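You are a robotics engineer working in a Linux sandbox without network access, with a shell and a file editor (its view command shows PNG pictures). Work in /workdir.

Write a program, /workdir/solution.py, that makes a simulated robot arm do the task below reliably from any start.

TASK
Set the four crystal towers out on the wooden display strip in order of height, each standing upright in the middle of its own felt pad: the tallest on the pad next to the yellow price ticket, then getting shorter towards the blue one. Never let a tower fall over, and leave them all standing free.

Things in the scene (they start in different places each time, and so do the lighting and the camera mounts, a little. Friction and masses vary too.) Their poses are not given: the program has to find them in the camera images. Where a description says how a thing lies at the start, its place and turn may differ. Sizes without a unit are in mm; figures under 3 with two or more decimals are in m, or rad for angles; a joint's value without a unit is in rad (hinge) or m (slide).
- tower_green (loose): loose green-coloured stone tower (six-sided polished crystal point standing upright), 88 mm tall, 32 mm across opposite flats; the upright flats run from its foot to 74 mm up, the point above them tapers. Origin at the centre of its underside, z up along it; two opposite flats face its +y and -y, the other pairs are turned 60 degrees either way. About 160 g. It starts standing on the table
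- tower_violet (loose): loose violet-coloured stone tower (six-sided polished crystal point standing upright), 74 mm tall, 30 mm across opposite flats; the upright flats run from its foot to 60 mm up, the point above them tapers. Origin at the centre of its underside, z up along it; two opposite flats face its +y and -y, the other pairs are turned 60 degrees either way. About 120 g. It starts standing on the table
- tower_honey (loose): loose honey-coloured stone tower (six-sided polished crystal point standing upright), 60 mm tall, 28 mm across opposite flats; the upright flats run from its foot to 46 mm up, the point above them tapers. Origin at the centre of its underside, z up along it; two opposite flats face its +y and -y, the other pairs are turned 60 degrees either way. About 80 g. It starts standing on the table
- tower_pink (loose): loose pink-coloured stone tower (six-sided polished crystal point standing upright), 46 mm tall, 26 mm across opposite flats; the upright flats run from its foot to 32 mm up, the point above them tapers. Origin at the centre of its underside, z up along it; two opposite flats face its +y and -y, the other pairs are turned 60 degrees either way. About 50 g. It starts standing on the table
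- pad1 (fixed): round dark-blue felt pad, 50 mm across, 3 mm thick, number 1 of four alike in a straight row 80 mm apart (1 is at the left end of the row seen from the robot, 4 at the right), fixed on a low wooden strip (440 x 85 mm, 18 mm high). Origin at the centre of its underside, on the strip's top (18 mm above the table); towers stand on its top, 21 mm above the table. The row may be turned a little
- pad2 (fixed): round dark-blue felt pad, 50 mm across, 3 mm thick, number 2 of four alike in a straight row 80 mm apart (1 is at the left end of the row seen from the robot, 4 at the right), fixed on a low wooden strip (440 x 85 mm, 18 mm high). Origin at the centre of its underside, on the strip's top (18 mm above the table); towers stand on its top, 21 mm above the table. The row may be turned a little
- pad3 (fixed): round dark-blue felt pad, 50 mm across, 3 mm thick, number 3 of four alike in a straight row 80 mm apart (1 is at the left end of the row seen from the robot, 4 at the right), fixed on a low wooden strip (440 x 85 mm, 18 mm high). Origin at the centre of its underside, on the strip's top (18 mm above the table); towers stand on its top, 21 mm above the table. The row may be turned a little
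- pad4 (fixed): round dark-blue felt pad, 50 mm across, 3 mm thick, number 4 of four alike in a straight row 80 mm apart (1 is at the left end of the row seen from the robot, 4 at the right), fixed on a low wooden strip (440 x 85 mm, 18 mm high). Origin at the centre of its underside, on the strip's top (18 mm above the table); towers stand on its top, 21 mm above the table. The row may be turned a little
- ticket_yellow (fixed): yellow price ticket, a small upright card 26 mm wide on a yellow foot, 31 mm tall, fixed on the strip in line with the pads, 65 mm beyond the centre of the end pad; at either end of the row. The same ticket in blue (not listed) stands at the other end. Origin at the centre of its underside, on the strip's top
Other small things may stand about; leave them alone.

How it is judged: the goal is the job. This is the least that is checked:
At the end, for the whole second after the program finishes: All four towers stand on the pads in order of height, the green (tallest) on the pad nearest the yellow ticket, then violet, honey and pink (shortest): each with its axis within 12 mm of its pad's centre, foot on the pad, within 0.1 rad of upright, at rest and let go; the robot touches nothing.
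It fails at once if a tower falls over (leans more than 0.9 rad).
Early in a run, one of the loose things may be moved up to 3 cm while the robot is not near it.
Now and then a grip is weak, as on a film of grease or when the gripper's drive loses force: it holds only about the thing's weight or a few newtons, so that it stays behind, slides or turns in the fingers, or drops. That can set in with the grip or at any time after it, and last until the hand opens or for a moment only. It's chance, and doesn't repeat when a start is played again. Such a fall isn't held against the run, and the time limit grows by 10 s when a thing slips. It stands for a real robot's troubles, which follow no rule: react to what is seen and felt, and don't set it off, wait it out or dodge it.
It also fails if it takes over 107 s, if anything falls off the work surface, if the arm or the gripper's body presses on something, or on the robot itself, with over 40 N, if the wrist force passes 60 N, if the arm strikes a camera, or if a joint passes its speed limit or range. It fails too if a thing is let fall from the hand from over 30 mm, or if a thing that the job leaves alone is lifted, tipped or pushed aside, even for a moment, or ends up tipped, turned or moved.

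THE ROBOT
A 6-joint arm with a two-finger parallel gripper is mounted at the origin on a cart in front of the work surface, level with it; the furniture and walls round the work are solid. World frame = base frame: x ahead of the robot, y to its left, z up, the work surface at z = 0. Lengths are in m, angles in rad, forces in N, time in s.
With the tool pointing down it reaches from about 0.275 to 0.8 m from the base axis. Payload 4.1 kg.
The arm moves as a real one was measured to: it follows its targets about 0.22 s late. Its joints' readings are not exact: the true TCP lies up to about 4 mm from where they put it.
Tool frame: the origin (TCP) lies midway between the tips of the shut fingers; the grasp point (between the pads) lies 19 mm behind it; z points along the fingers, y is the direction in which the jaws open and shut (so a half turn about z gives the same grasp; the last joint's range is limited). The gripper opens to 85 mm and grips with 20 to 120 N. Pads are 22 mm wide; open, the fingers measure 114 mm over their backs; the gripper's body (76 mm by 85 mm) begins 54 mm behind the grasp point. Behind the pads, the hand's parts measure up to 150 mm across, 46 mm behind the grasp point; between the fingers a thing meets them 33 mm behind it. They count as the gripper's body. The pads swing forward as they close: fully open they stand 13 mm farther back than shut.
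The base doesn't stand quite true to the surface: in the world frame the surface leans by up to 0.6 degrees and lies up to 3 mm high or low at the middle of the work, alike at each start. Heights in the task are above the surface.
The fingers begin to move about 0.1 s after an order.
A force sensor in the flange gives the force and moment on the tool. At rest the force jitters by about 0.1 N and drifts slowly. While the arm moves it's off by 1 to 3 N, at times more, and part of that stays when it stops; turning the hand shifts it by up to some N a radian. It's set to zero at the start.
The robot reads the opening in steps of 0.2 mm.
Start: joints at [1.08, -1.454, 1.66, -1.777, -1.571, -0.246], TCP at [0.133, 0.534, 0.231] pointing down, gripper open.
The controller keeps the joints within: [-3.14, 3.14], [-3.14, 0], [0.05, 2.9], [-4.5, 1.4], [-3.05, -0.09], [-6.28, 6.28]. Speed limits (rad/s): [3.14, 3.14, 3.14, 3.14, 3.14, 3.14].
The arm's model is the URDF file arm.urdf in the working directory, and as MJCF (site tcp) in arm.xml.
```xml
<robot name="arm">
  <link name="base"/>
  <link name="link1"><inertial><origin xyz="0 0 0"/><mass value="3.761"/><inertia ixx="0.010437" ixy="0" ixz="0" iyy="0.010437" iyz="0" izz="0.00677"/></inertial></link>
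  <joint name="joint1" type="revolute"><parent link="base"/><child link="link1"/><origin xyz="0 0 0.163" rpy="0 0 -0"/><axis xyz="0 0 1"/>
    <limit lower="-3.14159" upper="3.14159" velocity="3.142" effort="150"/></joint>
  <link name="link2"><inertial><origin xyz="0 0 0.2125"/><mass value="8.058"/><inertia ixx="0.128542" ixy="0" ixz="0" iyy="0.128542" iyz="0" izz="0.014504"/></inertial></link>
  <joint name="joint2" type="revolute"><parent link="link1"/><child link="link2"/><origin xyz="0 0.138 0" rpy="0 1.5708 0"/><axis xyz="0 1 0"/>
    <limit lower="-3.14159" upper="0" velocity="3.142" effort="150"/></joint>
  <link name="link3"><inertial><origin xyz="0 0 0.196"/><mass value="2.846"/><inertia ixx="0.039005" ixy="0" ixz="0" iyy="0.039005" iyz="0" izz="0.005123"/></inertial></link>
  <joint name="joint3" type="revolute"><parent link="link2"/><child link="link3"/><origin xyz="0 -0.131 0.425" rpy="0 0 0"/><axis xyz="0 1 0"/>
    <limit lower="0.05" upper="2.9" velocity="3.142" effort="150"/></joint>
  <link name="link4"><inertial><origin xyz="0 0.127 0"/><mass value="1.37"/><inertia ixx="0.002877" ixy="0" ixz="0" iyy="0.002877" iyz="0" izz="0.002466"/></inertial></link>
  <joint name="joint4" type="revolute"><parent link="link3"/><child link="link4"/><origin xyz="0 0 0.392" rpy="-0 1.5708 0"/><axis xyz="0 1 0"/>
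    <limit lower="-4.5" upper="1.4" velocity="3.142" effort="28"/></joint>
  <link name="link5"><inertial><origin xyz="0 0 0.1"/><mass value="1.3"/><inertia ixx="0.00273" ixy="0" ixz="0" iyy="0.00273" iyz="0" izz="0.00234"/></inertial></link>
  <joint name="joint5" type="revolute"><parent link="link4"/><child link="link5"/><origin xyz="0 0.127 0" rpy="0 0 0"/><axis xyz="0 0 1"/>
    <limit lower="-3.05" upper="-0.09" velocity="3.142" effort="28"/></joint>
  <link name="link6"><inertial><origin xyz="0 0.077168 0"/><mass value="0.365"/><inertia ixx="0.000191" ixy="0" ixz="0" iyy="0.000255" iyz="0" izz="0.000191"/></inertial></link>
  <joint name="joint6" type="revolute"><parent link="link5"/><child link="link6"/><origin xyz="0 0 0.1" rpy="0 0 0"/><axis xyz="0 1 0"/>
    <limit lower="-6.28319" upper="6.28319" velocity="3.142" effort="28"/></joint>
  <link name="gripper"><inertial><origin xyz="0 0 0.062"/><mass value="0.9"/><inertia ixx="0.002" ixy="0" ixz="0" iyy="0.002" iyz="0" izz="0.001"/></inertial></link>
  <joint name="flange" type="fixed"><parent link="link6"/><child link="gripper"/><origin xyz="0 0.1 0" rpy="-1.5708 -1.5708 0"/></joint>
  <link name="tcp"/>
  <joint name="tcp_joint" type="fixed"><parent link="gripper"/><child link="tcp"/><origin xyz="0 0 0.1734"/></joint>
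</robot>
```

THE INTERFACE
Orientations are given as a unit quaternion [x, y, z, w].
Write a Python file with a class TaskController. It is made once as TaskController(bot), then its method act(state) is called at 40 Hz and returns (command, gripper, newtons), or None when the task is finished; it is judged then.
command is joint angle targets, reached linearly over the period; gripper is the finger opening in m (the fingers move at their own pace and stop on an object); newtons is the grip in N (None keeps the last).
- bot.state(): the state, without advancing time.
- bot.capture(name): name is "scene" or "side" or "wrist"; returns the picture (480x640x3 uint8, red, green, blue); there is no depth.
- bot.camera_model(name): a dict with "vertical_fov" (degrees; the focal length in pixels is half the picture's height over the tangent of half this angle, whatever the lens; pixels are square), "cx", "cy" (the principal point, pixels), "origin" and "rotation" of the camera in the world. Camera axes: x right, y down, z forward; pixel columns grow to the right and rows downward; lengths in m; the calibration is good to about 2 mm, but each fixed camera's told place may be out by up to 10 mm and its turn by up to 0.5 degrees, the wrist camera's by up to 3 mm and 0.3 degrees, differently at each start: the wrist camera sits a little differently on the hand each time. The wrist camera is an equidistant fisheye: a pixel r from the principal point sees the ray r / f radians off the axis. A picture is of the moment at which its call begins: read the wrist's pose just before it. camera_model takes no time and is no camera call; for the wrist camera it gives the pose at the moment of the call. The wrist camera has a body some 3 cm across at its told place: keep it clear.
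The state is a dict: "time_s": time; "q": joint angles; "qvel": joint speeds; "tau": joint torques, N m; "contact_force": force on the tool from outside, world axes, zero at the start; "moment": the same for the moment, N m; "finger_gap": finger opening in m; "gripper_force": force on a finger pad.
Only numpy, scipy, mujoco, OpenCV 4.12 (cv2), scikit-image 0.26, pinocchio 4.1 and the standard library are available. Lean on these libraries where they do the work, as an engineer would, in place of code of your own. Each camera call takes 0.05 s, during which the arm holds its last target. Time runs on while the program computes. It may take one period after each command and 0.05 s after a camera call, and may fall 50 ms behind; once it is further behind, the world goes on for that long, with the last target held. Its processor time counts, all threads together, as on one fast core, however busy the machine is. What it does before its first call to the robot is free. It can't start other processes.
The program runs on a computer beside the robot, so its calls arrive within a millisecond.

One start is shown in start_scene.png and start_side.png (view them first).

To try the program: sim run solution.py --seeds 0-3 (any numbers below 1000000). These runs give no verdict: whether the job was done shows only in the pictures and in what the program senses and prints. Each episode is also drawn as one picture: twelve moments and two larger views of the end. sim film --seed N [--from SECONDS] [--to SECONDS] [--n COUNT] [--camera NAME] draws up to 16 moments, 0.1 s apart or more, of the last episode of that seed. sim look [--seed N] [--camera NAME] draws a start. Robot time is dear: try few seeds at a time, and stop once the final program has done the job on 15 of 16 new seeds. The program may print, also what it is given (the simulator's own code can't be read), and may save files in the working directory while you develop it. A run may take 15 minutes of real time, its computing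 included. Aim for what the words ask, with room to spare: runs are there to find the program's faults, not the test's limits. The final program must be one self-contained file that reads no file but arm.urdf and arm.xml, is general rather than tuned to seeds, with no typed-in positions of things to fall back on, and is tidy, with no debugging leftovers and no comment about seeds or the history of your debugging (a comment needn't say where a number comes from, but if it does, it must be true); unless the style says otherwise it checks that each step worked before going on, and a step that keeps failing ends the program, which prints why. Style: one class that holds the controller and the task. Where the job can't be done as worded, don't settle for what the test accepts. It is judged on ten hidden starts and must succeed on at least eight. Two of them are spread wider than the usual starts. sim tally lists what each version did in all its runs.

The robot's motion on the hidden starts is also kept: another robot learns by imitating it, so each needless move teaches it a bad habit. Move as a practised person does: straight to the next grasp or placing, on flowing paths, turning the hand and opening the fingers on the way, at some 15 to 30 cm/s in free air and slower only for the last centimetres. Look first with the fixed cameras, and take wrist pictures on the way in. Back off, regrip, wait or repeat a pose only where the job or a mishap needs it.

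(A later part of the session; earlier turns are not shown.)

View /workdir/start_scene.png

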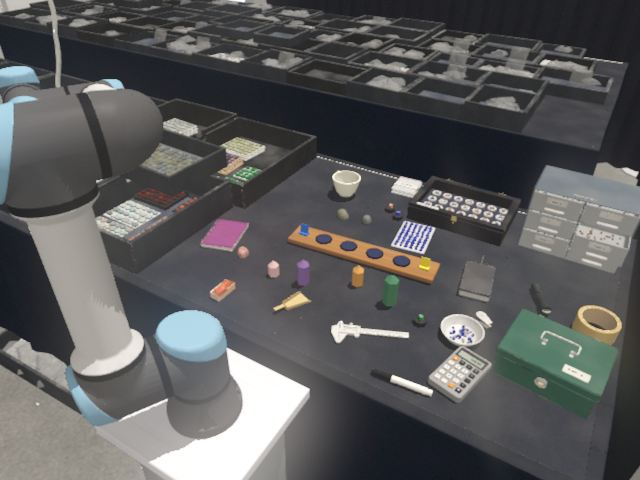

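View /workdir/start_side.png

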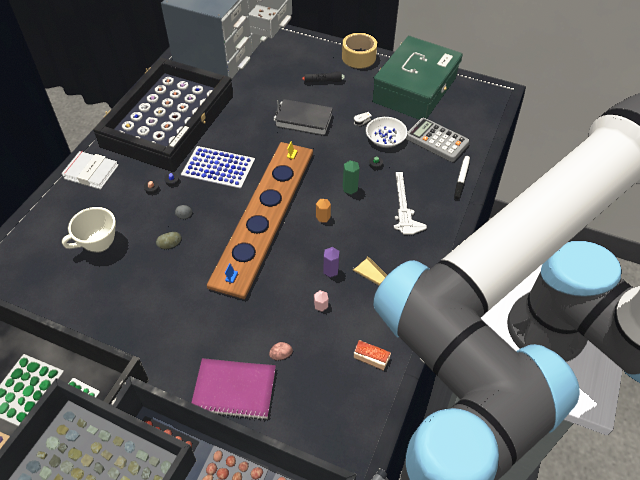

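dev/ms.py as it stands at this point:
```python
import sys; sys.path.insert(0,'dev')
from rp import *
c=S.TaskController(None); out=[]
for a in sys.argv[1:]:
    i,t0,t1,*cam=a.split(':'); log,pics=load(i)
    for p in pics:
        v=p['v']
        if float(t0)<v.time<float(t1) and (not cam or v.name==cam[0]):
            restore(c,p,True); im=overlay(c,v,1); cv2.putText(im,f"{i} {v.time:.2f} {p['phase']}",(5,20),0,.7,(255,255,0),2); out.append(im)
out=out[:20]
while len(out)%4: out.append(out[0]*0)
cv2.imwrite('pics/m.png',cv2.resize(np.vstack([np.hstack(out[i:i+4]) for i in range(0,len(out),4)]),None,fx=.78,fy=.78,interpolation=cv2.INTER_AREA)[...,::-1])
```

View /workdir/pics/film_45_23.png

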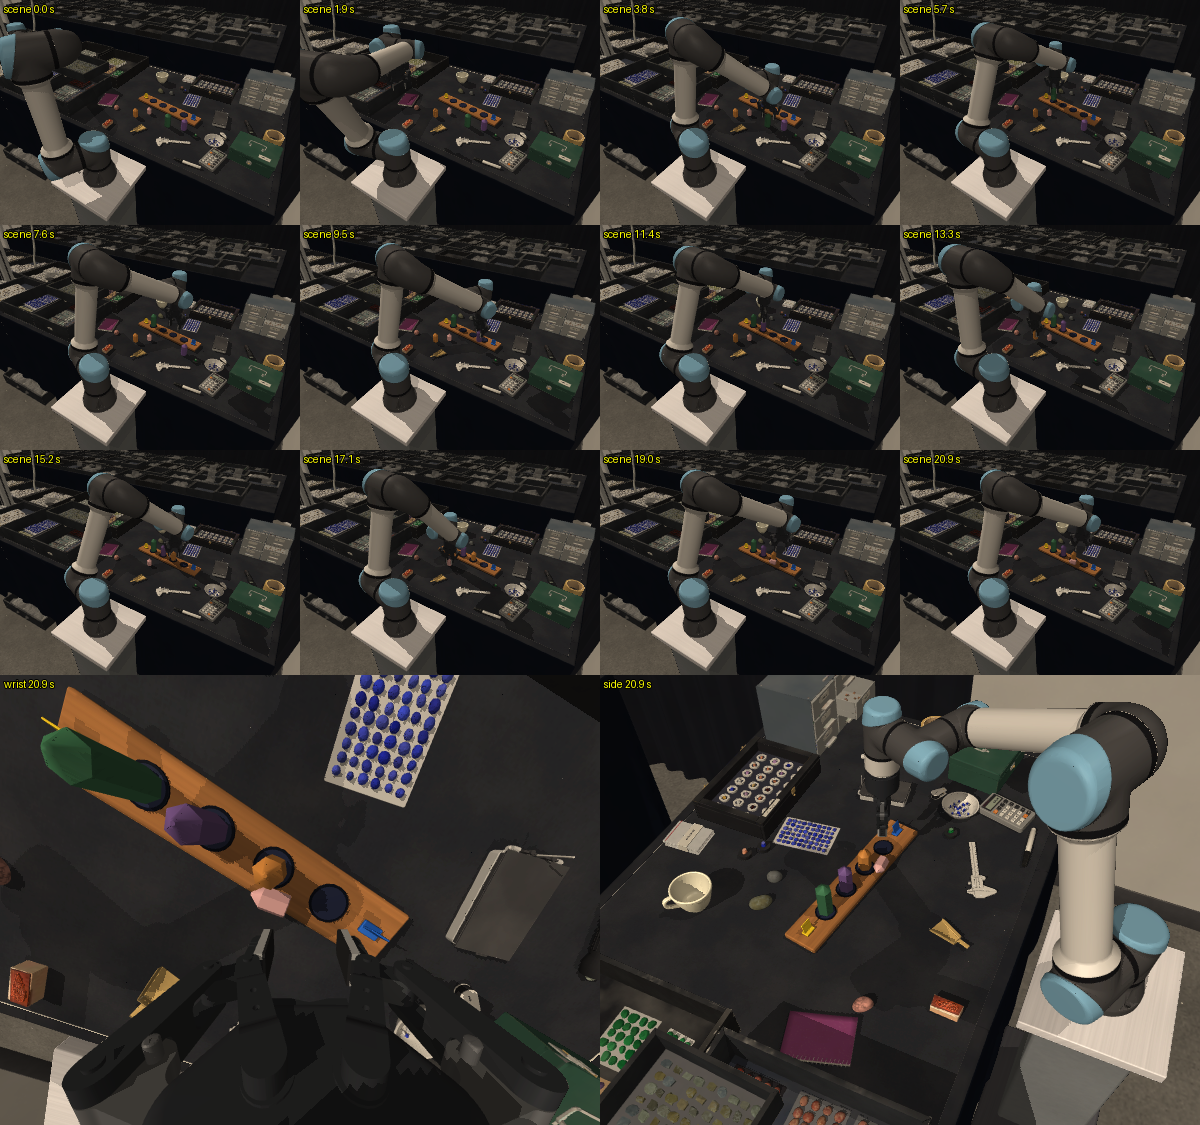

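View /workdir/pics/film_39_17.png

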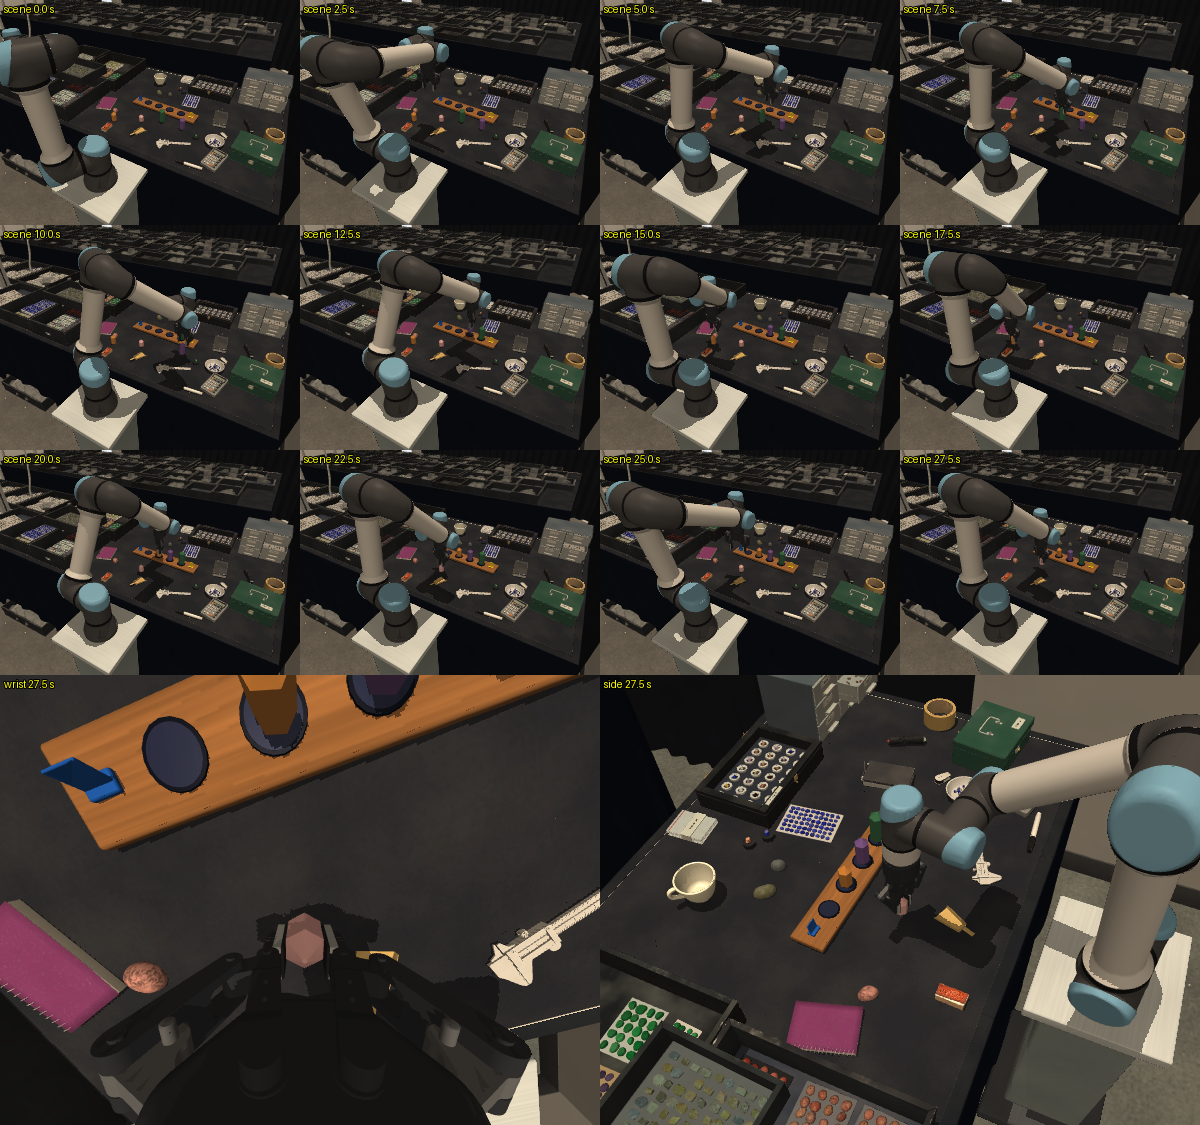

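```bash
cd /workdir && cp solution.py dev/sol_v1.py && sim run solution.py --seeds 100-103
```

```text
seed 100: ran (20.0 s, 0.17 s of it while the program computed)
  peaks (forces smoothed over 0.04 s; joint_speed as a share of its limit): {'wrist_N': 14.95, 'joint_speed': 0.47}
  printed:
    All four towers stand on their pads.
seed 101: ran (21.62 s, 0.17 s of it while the program computed)
  peaks (forces smoothed over 0.04 s; joint_speed as a share of its limit): {'wrist_N': 10.64, 'joint_speed': 0.46}
  printed:
    All four towers stand on their pads.
seed 102: ran (21.46 s, 0.18 s of it while the program computed)
  peaks (forces smoothed over 0.04 s; joint_speed as a share of its limit): {'wrist_N': 10.62, 'joint_speed': 0.35}
  printed:
    All four towers stand on their pads.
seed 103: ran (20.41 s, 0.18 s of it while the program computed)
  peaks (forces smoothed over 0.04 s; joint_speed as a share of its limit): {'wrist_N': 12.93, 'joint_speed': 0.28}
  printed:
    All four towers stand on their pads.
seed 100 drawn, picture: /workdir/pics/film_49_100.png
seed 101 drawn, picture: /workdir/pics/film_49_101.png
seed 102 drawn, picture: /workdir/pics/film_49_102.png
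seed 103 drawn, picture: /workdir/pics/film_49_103.png
4 run
```

View /workdir/pics/film_49_100.png

```bash
cd /workdir && cat > dev/ends.py <<'E'
import sys,glob,cv2,numpy as np
rows=[]
for s in sys.argv[1:]:
    f=sorted(glob.glob(f'pics/film_*_{s}.png'),key=lambda p:int(p.split('_')[1]))[-1]
    im=cv2.imread(f)[675:]
    im=(255*(im/255.)**0.75).astype(np.uint8)
    cv2.putText(im,s,(480,30),0,1,(255,255,255),2); rows.append(im)
cv2.imwrite('pics/ends.png',np.vstack(rows))
E
python3 dev/ends.py 100 101 102 103
```

View /workdir/pics/ends.png

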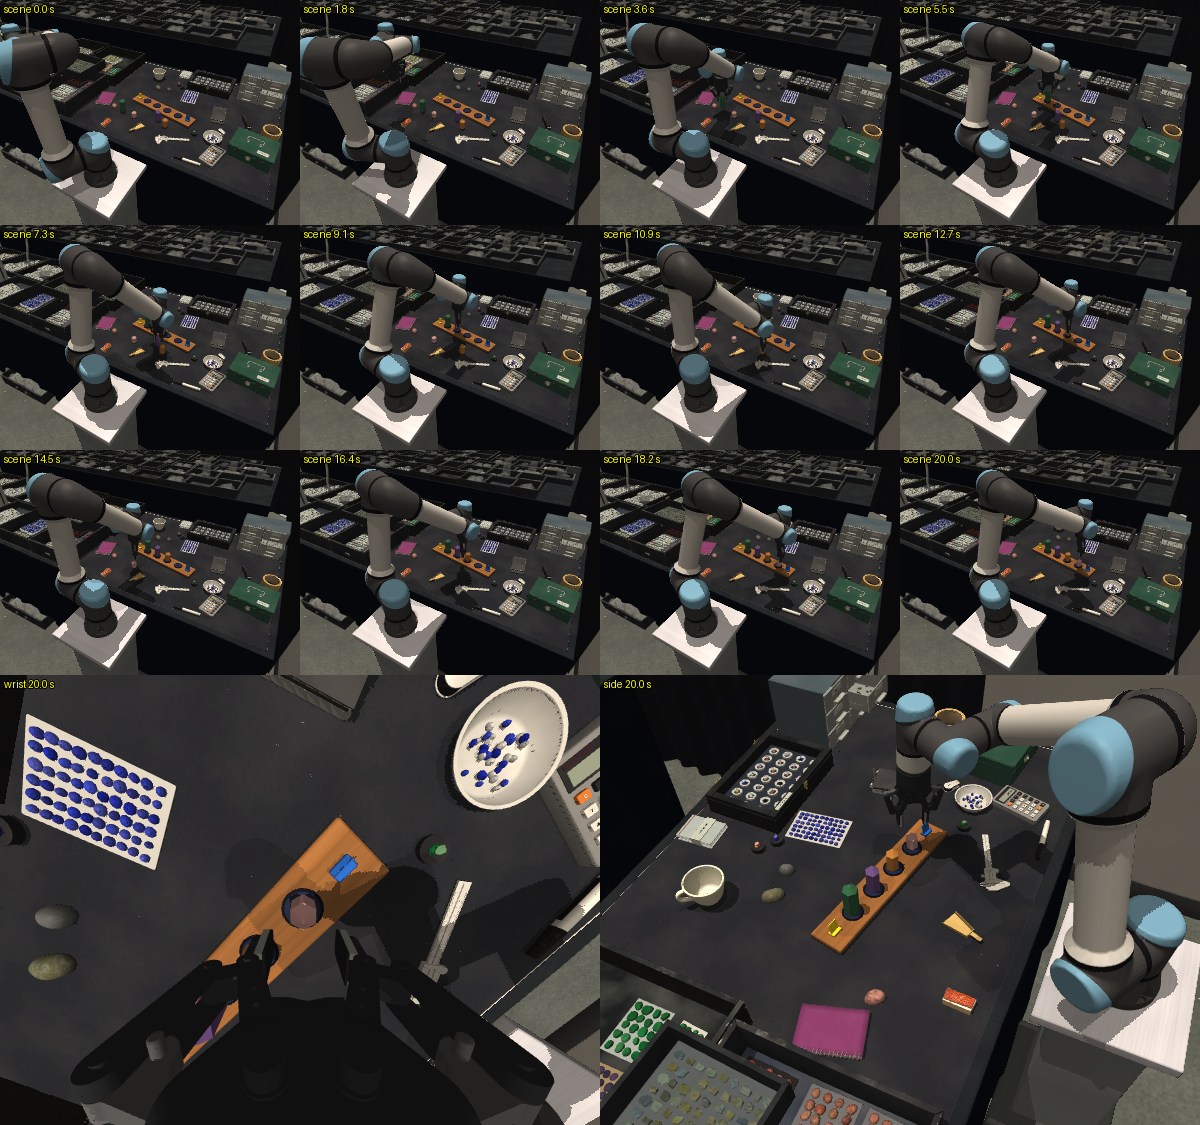

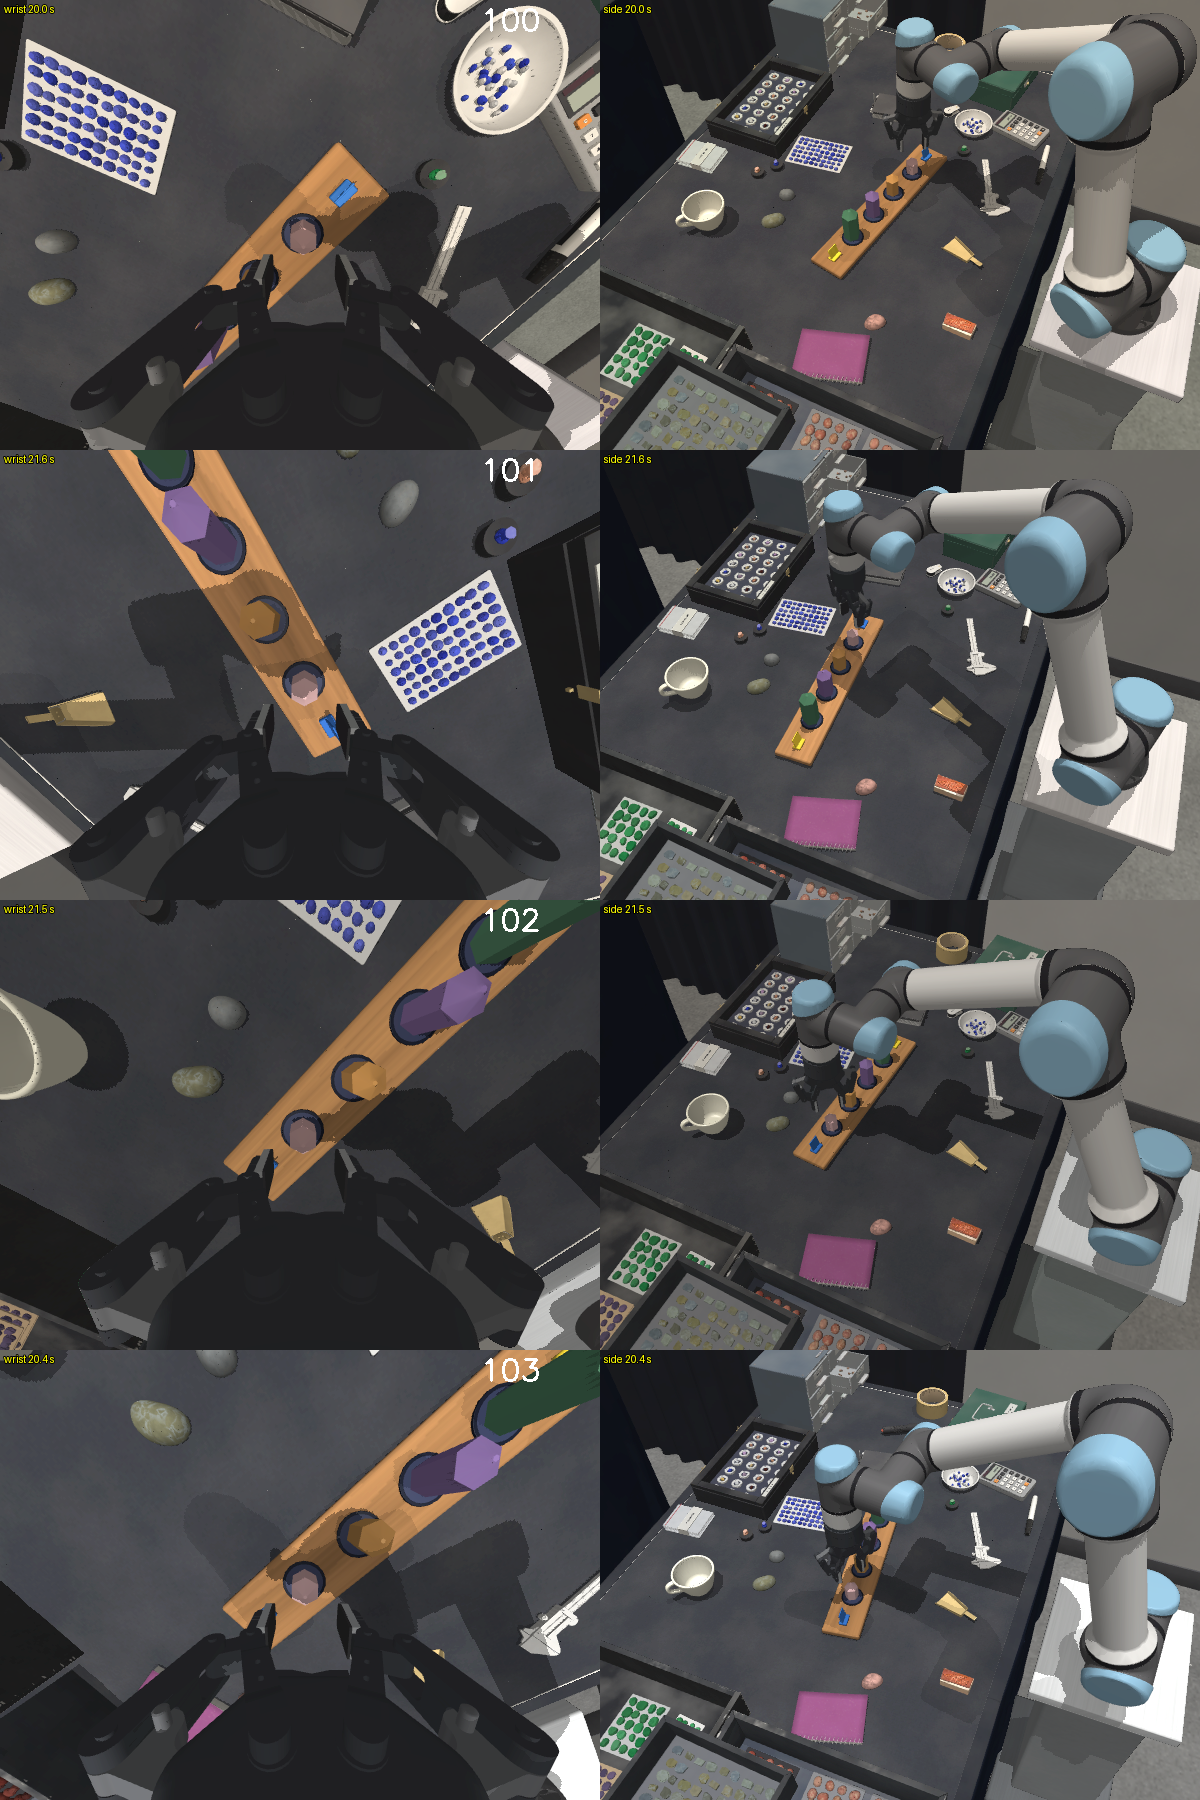

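```bash
cd /workdir && sim run solution.py --seeds 104-107 && python3 dev/ends.py 104 105 106 107
```

View /workdir/pics/ends.png

```text
seed 104: ran (24.12 s, 0.19 s of it while the program computed)
  peaks (forces smoothed over 0.04 s; joint_speed as a share of its limit): {'wrist_N': 10.6, 'joint_speed': 0.48}
  printed:
    The grip on the violet tower is failing; putting it back.
    All four towers stand on their pads.
seed 105: ran (20.07 s, 0.2 s of it while the program computed)
  peaks (forces smoothed over 0.04 s; joint_speed as a share of its limit): {'wrist_N': 11.14, 'joint_speed': 0.49}
  printed:
    All four towers stand on their pads.
seed 106: ran (18.82 s, 0.2 s of it while the program computed)
  peaks (forces smoothed over 0.04 s; joint_speed as a share of its limit): {'wrist_N': 11.39, 'joint_speed': 0.48}
  printed:
    All four towers stand on their pads.
seed 107: ran (20.34 s, 0.19 s of it while the program computed)
  peaks (forces smoothed over 0.04 s; joint_speed as a share of its limit): {'wrist_N': 10.47, 'joint_speed': 0.37}
  printed:
    All four towers stand on their pads.
seed 104 drawn, picture: /workdir/pics/film_53_104.png
seed 105 drawn, picture: /workdir/pics/film_53_105.png
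seed 106 drawn, picture: /workdir/pics/film_53_106.png
seed 107 drawn, picture: /workdir/pics/film_53_107.png
4 run
```

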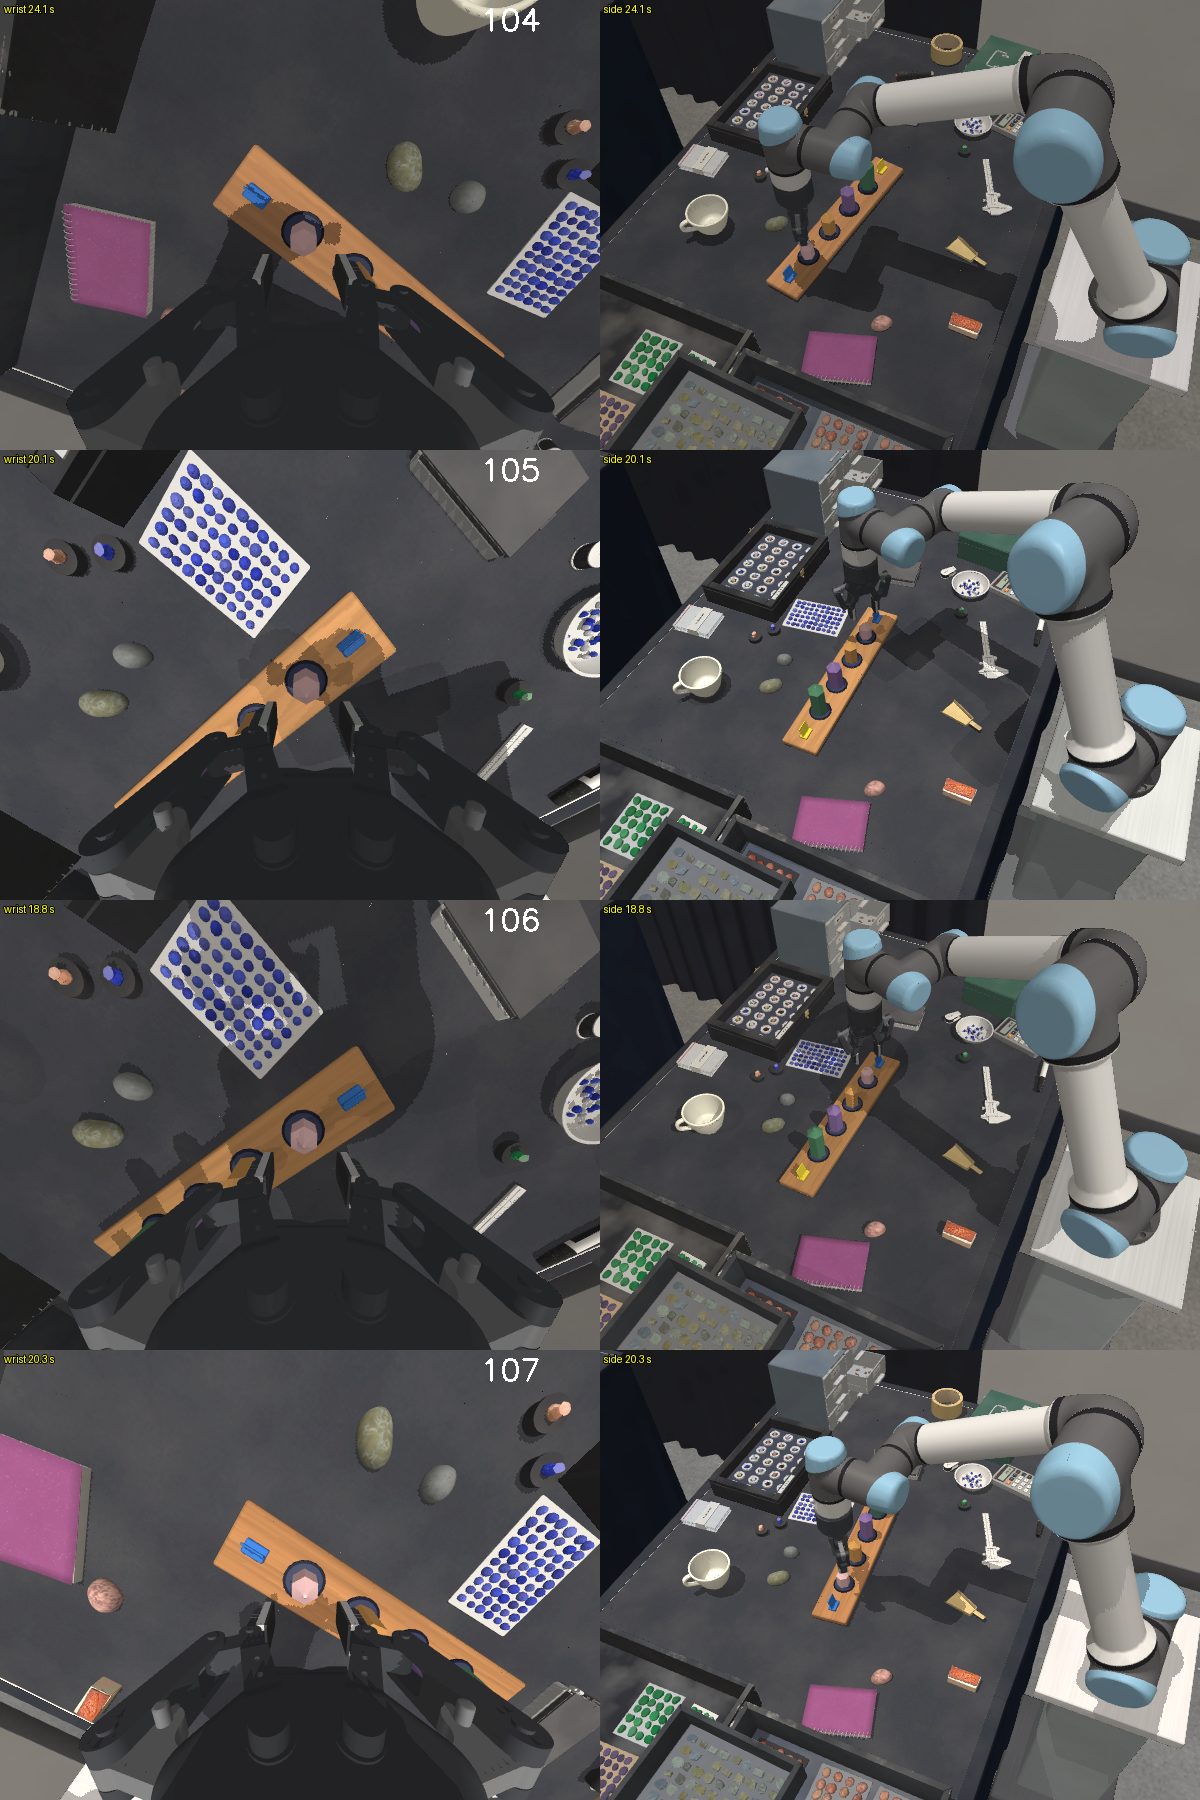

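```bash
cd /workdir && sim film --seed 104 --from 8.5 --to 13 --n 16 --camera wrist
```

```text
picture: /workdir/pics/part_3_104.png
```

View /workdir/pics/part_3_104.png

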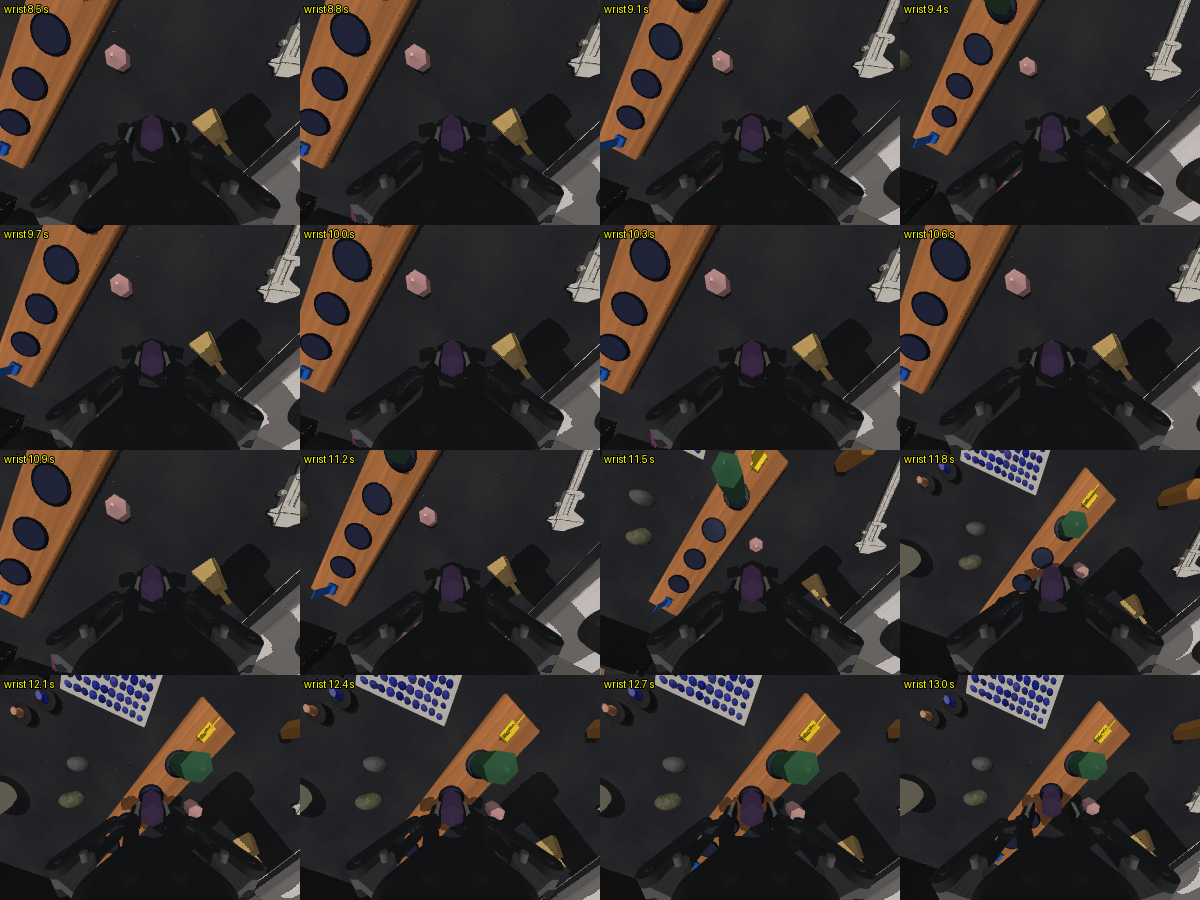

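```bash
cd /workdir && cat dev/logged.py | head -80; sim run dev/logged.py --seeds 104
```

```text
import sys,os,pickle,time,traceback,numpy as np
sys.path.insert(0,'/workdir')
import solution as S
np.set_printoptions(precision=1,suppress=True,linewidth=200)
class TaskController(S.TaskController):
    def __init__(s,bot):
        super().__init__(bot); s.log=[]; s.pics=[]; s.ev=[]; s.phase=''; s.np=0; s.f=open(f'/workdir/data/r_{os.getpid()}.pkl','wb'); print('id',os.getpid())
    def look(s,name):
        v=super().look(name)
        s.pics.append(dict(v=v,phase=s.phase,strip=s.strip,towers=[t.pose for t in s.towers],held=s.held and s.held.name,in_hand=s.in_hand)); return v
    def note(s,*a): print(f"{s.state['time_s']:.2f}",*a)
    def act(s,st):
        t=time.process_time()
        try: r=super().act(st)
        except Exception: traceback.print_exc(file=sys.stdout); r=None
        for p in s.pics[s.np:]: p['after']=(s.strip,[w.pose for w in s.towers],s.in_hand)
        s.log.append((st,r,s.phase,time.process_time()-t,s.target.copy()))
        if r is None:
            for n in ('side','scene'): s.look(n)
            print(*s.ev); print('final offsets mm',np.array([np.linalg.norm((w.pose[:3,3]-s.pad_centre(w))[:2])*1e3 for w in s.towers]))
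        pickle.dump((s.log[-1:],s.pics[s.np:]),s.f); s.np=len(s.pics); s.f.flush()
        return r
def wrap(n):
    f=getattr(S.TaskController,n)
    def g(s,*a,**k):
        old=s.phase; s.phase=n; t=s.state['time_s']; r=yield from f(s,*a,**k); s.phase=old
        x=''
        if n=='grip': x=f"{s.state['finger_gap']*1e3:.1f}/{s.state['gripper_force']:.0f}N"
        if n=='touch_down': x=f"dz{((s.hand_pose()@s.in_hand)[2,3]-s.pad_centre(s.held)[2])*1e3:.1f}/{s.state['gripper_force']:.0f}N{'/SLIP' if s.slipped else ''} |" if s.held else ''
        if x: s.ev.append(x)
        if VERBOSE or r is False or n=='find_again': s.note(n,getattr(a[0],'name','') if a else '',r,f"{s.state['time_s']-t:.2f}s",x)
        return r
    setattr(TaskController,n,g)
VERBOSE=False
for n in ('reach','grip','carry','touch_down','release','withdraw','find_again'): wrap(n)
seed 104: ran (22.22 s, 0.19 s of it while the program computed)
  peaks (forces smoothed over 0.04 s; joint_speed as a share of its limit): {'wrist_N': 10.82, 'joint_speed': 0.48}
  printed:
    id 2882
    All four towers stand on their pads.
    31.5/26N dz-4.4/27N/SLIP | 29.6/24N dz0.1/24N | 27.5/25N dz0.3/25N | 25.6/25N dz1.7/25N |
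    final offsets mm [2.3 0.9 1.2 0.6]
seed 104 drawn, picture: /workdir/pics/film_54_104.png
1 run
```

```bash
cd /workdir && cat dev/tr.py; python3 dev/tr.py 2882 3.6 7.2 3; python3 dev/ms.py 2882:4:7:wrist
```

View /workdir/pics/m.png

```text
import sys; sys.path.insert(0,'dev')
from rp import *
np.set_printoptions(precision=1,suppress=True,linewidth=200)
log,pics=load(sys.argv[1]); t0,t1=float(sys.argv[2]),float(sys.argv[3]); c=S.TaskController(None)
for st,r,ph,cpu,tg in log[::int(sys.argv[4]) if len(sys.argv)>4 else 1]:
    if t0<=st['time_s']<=t1: print(f"{st['time_s']:.3f} {ph:10s}",c.hand_pose(st['q'])[:3,3]*1e3,tg[:3,3]*1e3,st['contact_force'],st['moment']*100,f"gap {st['finger_gap']*1e3:.1f} F {st['gripper_force']:.1f} cpu {cpu*1e3:.0f}")
3.642 reach      [ 539.  -190.   173.1] [ 551.8 -215.2  146. ] [-2.1 -0.6 -0. ] [-5.5  0.2 -0.1] gap 54.1 F 0.0 cpu 0
3.717 reach      [ 546.6 -203.9  159.6] [ 559.7 -229.6  115.7] [-0.9 -0.8  0.6] [-7.  -1.5  0.6] gap 54.1 F 0.0 cpu 20
3.842 reach      [ 556.8 -223.   132.1] [ 561.1 -232.2   96. ] [-1.5 -1.3  1.2] [-12.6  -3.5   1. ] gap 54.1 F 0.0 cpu 0
3.917 reach      [ 560.5 -229.8  113.5] [ 561.  -231.9   79.4] [-1.7 -1.8  0.1] [-16.8  -6.2   0.8] gap 54.1 F 0.0 cpu 0
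3.992 reach      [ 561.5 -232.    94.5] [ 560.9 -231.7   67.8] [-1.6 -2.  -1.2] [-8.1 -0.7  1.9] gap 54.1 F 0.0 cpu 0
4.067 reach      [ 561.4 -232.1   78.8] [ 560.8 -231.5   58.3] [-1.6 -0.6 -1. ] [-3.3  1.5  2.2] gap 54.1 F 0.0 cpu 0
4.192 reach      [ 561.  -231.7   62.2] [ 560.6 -230.9   52.7] [-2.7 -0.3 -0.4] [-2.9  1.5  0. ] gap 54.1 F 0.0 cpu 0
4.267 reach      [ 560.8 -231.4   56.4] [ 560.5 -230.5   50.6] [-2.1 -1.2  0.1] [-2.8  2.5  0.4] gap 54.1 F 0.0 cpu 0
4.342 reach      [ 560.7 -230.9   52.7] [ 560.5 -230.3   49.6] [-2.1 -1.  -0.2] [-2.   1.6  1. ] gap 54.1 F 0.0 cpu 0
4.467 grip       [ 560.5 -230.4   50. ] [ 560.5 -230.3   49.6] [-1.8 -1.2  0.4] [-1.6  2.5  1.7] gap 54.1 F 0.0 cpu 0
4.542 grip       [ 560.5 -230.3   49.7] [ 560.5 -230.3   49.6] [-2.  -1.1  0.4] [-2.8  2.3  1.4] gap 44.5 F 0.0 cpu 0
4.617 grip       [ 560.5 -230.3   49.6] [ 560.5 -230.3   49.6] [-2.2 -1.3  0.8] [ 1.6 -0.7  2.2] gap 33.2 F 0.4 cpu 0
4.692 carry      [ 560.5 -230.4   49.7] [ 560.5 -230.3   52. ] [-2.  -1.2  1.3] [-4.   3.3  2.9] gap 31.5 F 26.3 cpu 10
4.817 carry      [ 560.4 -230.2   50.1] [ 560.5 -230.3   58.4] [-1.8 -0.9 -1.7] [-3.   0.9  1.2] gap 31.5 F 26.0 cpu 0
4.892 carry      [ 560.2 -230.1   53. ] [ 560.5 -230.3   69.6] [-2.6 -1.  -2.9] [-2.   0.6  1. ] gap 31.5 F 26.0 cpu 0
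4.967 carry      [ 560.2 -230.2   60.4] [ 560.5 -230.2   83.1] [-2.  -0.9 -3. ] [-2.5  0.6  1.9] gap 31.5 F 26.0 cpu 0
5.042 carry      [ 560.5 -230.3   71.6] [ 563.  -224.7   96.1] [-1.7 -1.  -2.8] [-5.1  0.1  2. ] gap 31.5 F 26.0 cpu 0
5.117 carry      [ 561.4 -228.9   84.5] [ 571.8 -205.7  108.8] [-2.5 -2.7 -1.2] [-26.1  11.1   0.9] gap 31.5 F 26.0 cpu 0
5.242 carry      [ 569.4 -212.8  103.6] [ 583.1 -181.   114.6] [-2.5 -0.9 -1.2] [ 0.6 -2.   1.5] gap 31.5 F 26.0 cpu 0
5.317 carry      [ 576.7 -197.5  110.8] [ 591.9 -161.9  115.2] [-3.7 -2.7 -1.5] [-13.    4.6   3.3] gap 31.5 F 26.0 cpu 0
5.392 carry      [ 585.1 -179.3  114.1] [ 600.6 -142.9  115.1] [-2.  -1.7 -1.3] [-5.   1.3  2.1] gap 31.5 F 26.0 cpu 0
5.467 carry      [ 593.8 -160.3  114.9] [ 609.4 -123.8  115.1] [-2.2 -0.7 -1.9] [-3.2  0.7  1.5] gap 31.5 F 26.0 cpu 0
5.542 carry      [ 602.5 -141.2  115. ] [ 618.1 -104.8  114.2] [-2.  -1.  -2.3] [-2.7 -0.   1.1] gap 31.5 F 26.0 cpu 0
5.667 carry      [ 617.5 -109.1  113.9] [631.  -77.1 104.7] [-1.9 -1.1 -1. ] [ 5.5 -6.4  3. ] gap 31.5 F 26.0 cpu 0
5.742 carry      [625.5 -91.4 110.4] [635.3 -68.1  95.6] [-1.4 -0.9 -0.8] [12.3 -4.8  3. ] gap 31.5 F 26.0 cpu 1
5.817 carry      [631.8 -77.5 103.4] [636.5 -65.7  87. ] [-0.3  0.8 -0.9] [ 19.8 -10.3   1.4] gap 31.5 F 26.0 cpu 0
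5.892 carry      [635.2 -69.6  94.5] [636.6 -65.7  80.9] [-1.2  0.8 -1.1] [17.8 -8.1  1.2] gap 31.5 F 26.0 cpu 0
5.967 carry      [636.2 -66.7  86.6] [636.6 -65.8  76.6] [-2.   0.3 -2.3] [ 4.2 -2.3  1.3] gap 31.5 F 26.0 cpu 0
6.042 carry      [636.5 -66.   80.7] [637.  -66.   73.9] [-1.7 -0.4 -1.8] [-0.6  0.5  2.1] gap 31.5 F 26.0 cpu 32
6.167 touch_down [636.5 -65.8  74.7] [637. -66.  73.] [-2.3 -0.6 -1.9] [-2.3  2.5  0.8] gap 31.5 F 26.0 cpu 0
6.242 touch_down [636.7 -65.9  73.3] [637.  -66.   72.1] [-2.3 -0.6 -1.3] [-2.9  1.8  0.9] gap 31.5 F 26.0 cpu 0
6.317 touch_down [636.8 -65.9  72.5] [637.  -66.   71.2] [-2.  -0.6 -1.1] [-2.3  1.3  1. ] gap 31.5 F 26.0 cpu 0
6.392 touch_down [636.8 -65.9  71.7] [637.  -66.   70.3] [-1.9 -0.5 -0.8] [-1.9  1.6  0.4] gap 31.5 F 26.0 cpu 0
6.467 touch_down [636.9 -65.9  70.9] [637.  -66.   69.4] [-2.2 -0.7 -0.6] [-1.3  1.9  2. ] gap 31.5 F 26.0 cpu 0
6.542 release    [637.  -66.   70.2] [637.  -66.   70.3] [-3.6  0.   8.5] [ 6.2 58.5  0.1] gap 31.5 F 27.2 cpu 7
6.667 reach      [637.1 -66.   69.9] [637.  -66.   70.5] [-2.2 -0.7  0.2] [-1.6  3.7  1.2] gap 37.5 F 0.0 cpu 11
6.742 reach      [636.9 -66.   69.9] [637.  -66.   72.7] [-2.  -0.4  0.3] [-2.2  2.5  1.4] gap 48.6 F 0.0 cpu 0
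6.817 reach      [636.9 -66.   70.8] [637. -66.  79.] [-2.  -0.9 -0.3] [-0.9  1.9  1.4] gap 53.9 F 0.0 cpu 1
6.892 reach      [636.8 -65.9  74. ] [637.  -66.   89.8] [-2.2 -0.8 -1.2] [-1.5  0.1  1.5] gap 54.1 F 0.0 cpu 0
6.967 reach      [636.8 -65.9  81.2] [636.5 -65.7 102.3] [-2.  -0.9 -0.6] [-1.3  0.4  1.6] gap 54.1 F 0.0 cpu 1
7.042 reach      [637.  -66.   91.8] [630.  -60.8 113.1] [-2.5 -1.3 -0.4] [-4.8 -5.9  1.2] gap 54.1 F 0.0 cpu 0
7.117 reach      [634.9 -64.4 103.5] [617.1 -51.3 120.3] [-0.5 -2.2 -0.3] [-14.7 -18.1   1.9] gap 54.1 F 0.0 cpu 0
```

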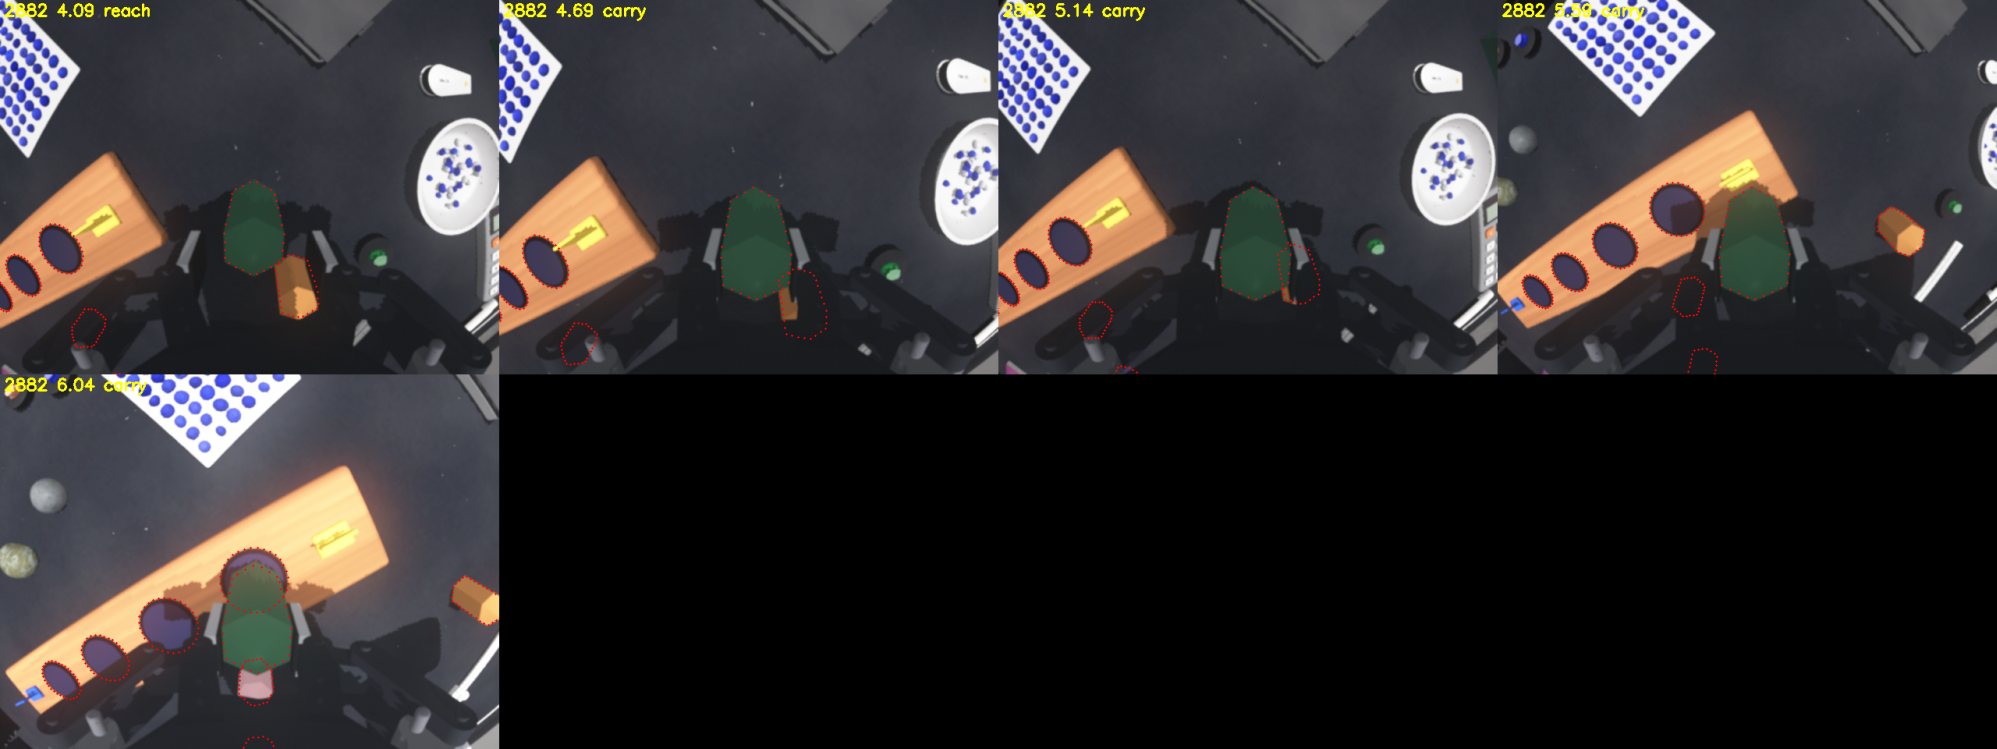

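```bash
cd /workdir && cat dev/rp.py; ls -la data/r_*.pkl
```

```text
import sys; sys.path.insert(0,'dev')
from off import *
def load(i):
    f=open(f'data/r_{i}.pkl','rb'); L=[];P=[]
    while True:
        try: a,b=pickle.load(f)
        except Exception: return L,P
        L+=a;P+=b
def restore(c,p,after=False):
    c.strip,ts,c.in_hand=p['after'] if after else (p['strip'],p['towers'],p['in_hand'])
    for w,t in zip(c.towers,ts): w.pose=t
    c.held=next((w for w in c.towers if w.name==p['held']),None)
if __name__=='__main__':
    log,pics=load(sys.argv[1]); t0,t1=float(sys.argv[2]),float(sys.argv[3]); c=S.TaskController(None); out=[]
    for p in pics:
        v=p['v']
        if t0<=v.time<=t1 and 'after' in p:
            restore(c,p,True); im=overlay(c,v,1) if len(sys.argv)<5 else v.image.copy()
            cv2.putText(im,f"{v.time:.2f} {p['phase']}",(5,20),0,.7,(255,255,0),2); out.append(im)
    out=out[:12]
    while len(out)%3: out.append(out[0]*0)
    cv2.imwrite('pics/m.png',np.vstack([np.hstack(out[i:i+3]) for i in range(0,len(out),3)])[...,::-1])
-rw-r--r-- 1 agent agent 34589997 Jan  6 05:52 data/r_1445.pkl
-rw-r--r-- 1 agent agent 35548494 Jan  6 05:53 data/r_1446.pkl
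-rw-r--r-- 1 agent agent 44730507 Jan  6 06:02 data/r_1612.pkl
-rw-r--r-- 1 agent agent 47537039 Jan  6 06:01 data/r_1613.pkl
-rw-r--r-- 1 agent agent 43815336 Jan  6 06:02 data/r_1614.pkl
-rw-r--r-- 1 agent agent 46596615 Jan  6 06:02 data/r_1615.pkl
-rw-r--r-- 1 agent agent 43818875 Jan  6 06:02 data/r_1647.pkl
-rw-r--r-- 1 agent agent 50323357 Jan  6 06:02 data/r_1655.pkl
-rw-r--r-- 1 agent agent 61740045 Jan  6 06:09 data/r_1871.pkl
-rw-r--r-- 1 agent agent 56138301 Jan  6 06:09 data/r_1872.pkl
-rw-r--r-- 1 agent agent 45009122 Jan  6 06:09 data/r_1875.pkl
-rw-r--r-- 1 agent agent 44925906 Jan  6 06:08 data/r_1876.pkl
-rw-r--r-- 1 agent agent 26171230 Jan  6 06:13 data/r_2047.pkl
-rw-r--r-- 1 agent agent 46694281 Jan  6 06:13 data/r_2048.pkl
-rw-r--r-- 1 agent agent 22433346 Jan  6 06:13 data/r_2049.pkl
-rw-r--r-- 1 agent agent 65284875 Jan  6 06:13 data/r_2052.pkl
-rw-r--r-- 1 agent agent 45773099 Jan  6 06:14 data/r_2083.pkl
-rw-r--r-- 1 agent agent 33606566 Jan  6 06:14 data/r_2091.pkl
-rw-r--r-- 1 agent agent 67108864 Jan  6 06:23 data/r_2405.pkl
-rw-r--r-- 1 agent agent 67108864 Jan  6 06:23 data/r_2406.pkl
-rw-r--r-- 1 agent agent 38352001 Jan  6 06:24 data/r_2452.pkl
-rw-r--r-- 1 agent agent 37410923 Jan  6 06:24 data/r_2453.pkl
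-rw-r--r-- 1 agent agent 28962877 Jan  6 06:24 data/r_2454.pkl
-rw-r--r-- 1 agent agent 27087394 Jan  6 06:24 data/r_2455.pkl
-rw-r--r-- 1 agent agent 47666222 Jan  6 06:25 data/r_2488.pkl
-rw-r--r-- 1 agent agent 28043628 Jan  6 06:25 data/r_2500.pkl
-rw-r--r-- 1 agent agent 46799119 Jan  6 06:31 data/r_2882.pkl
```

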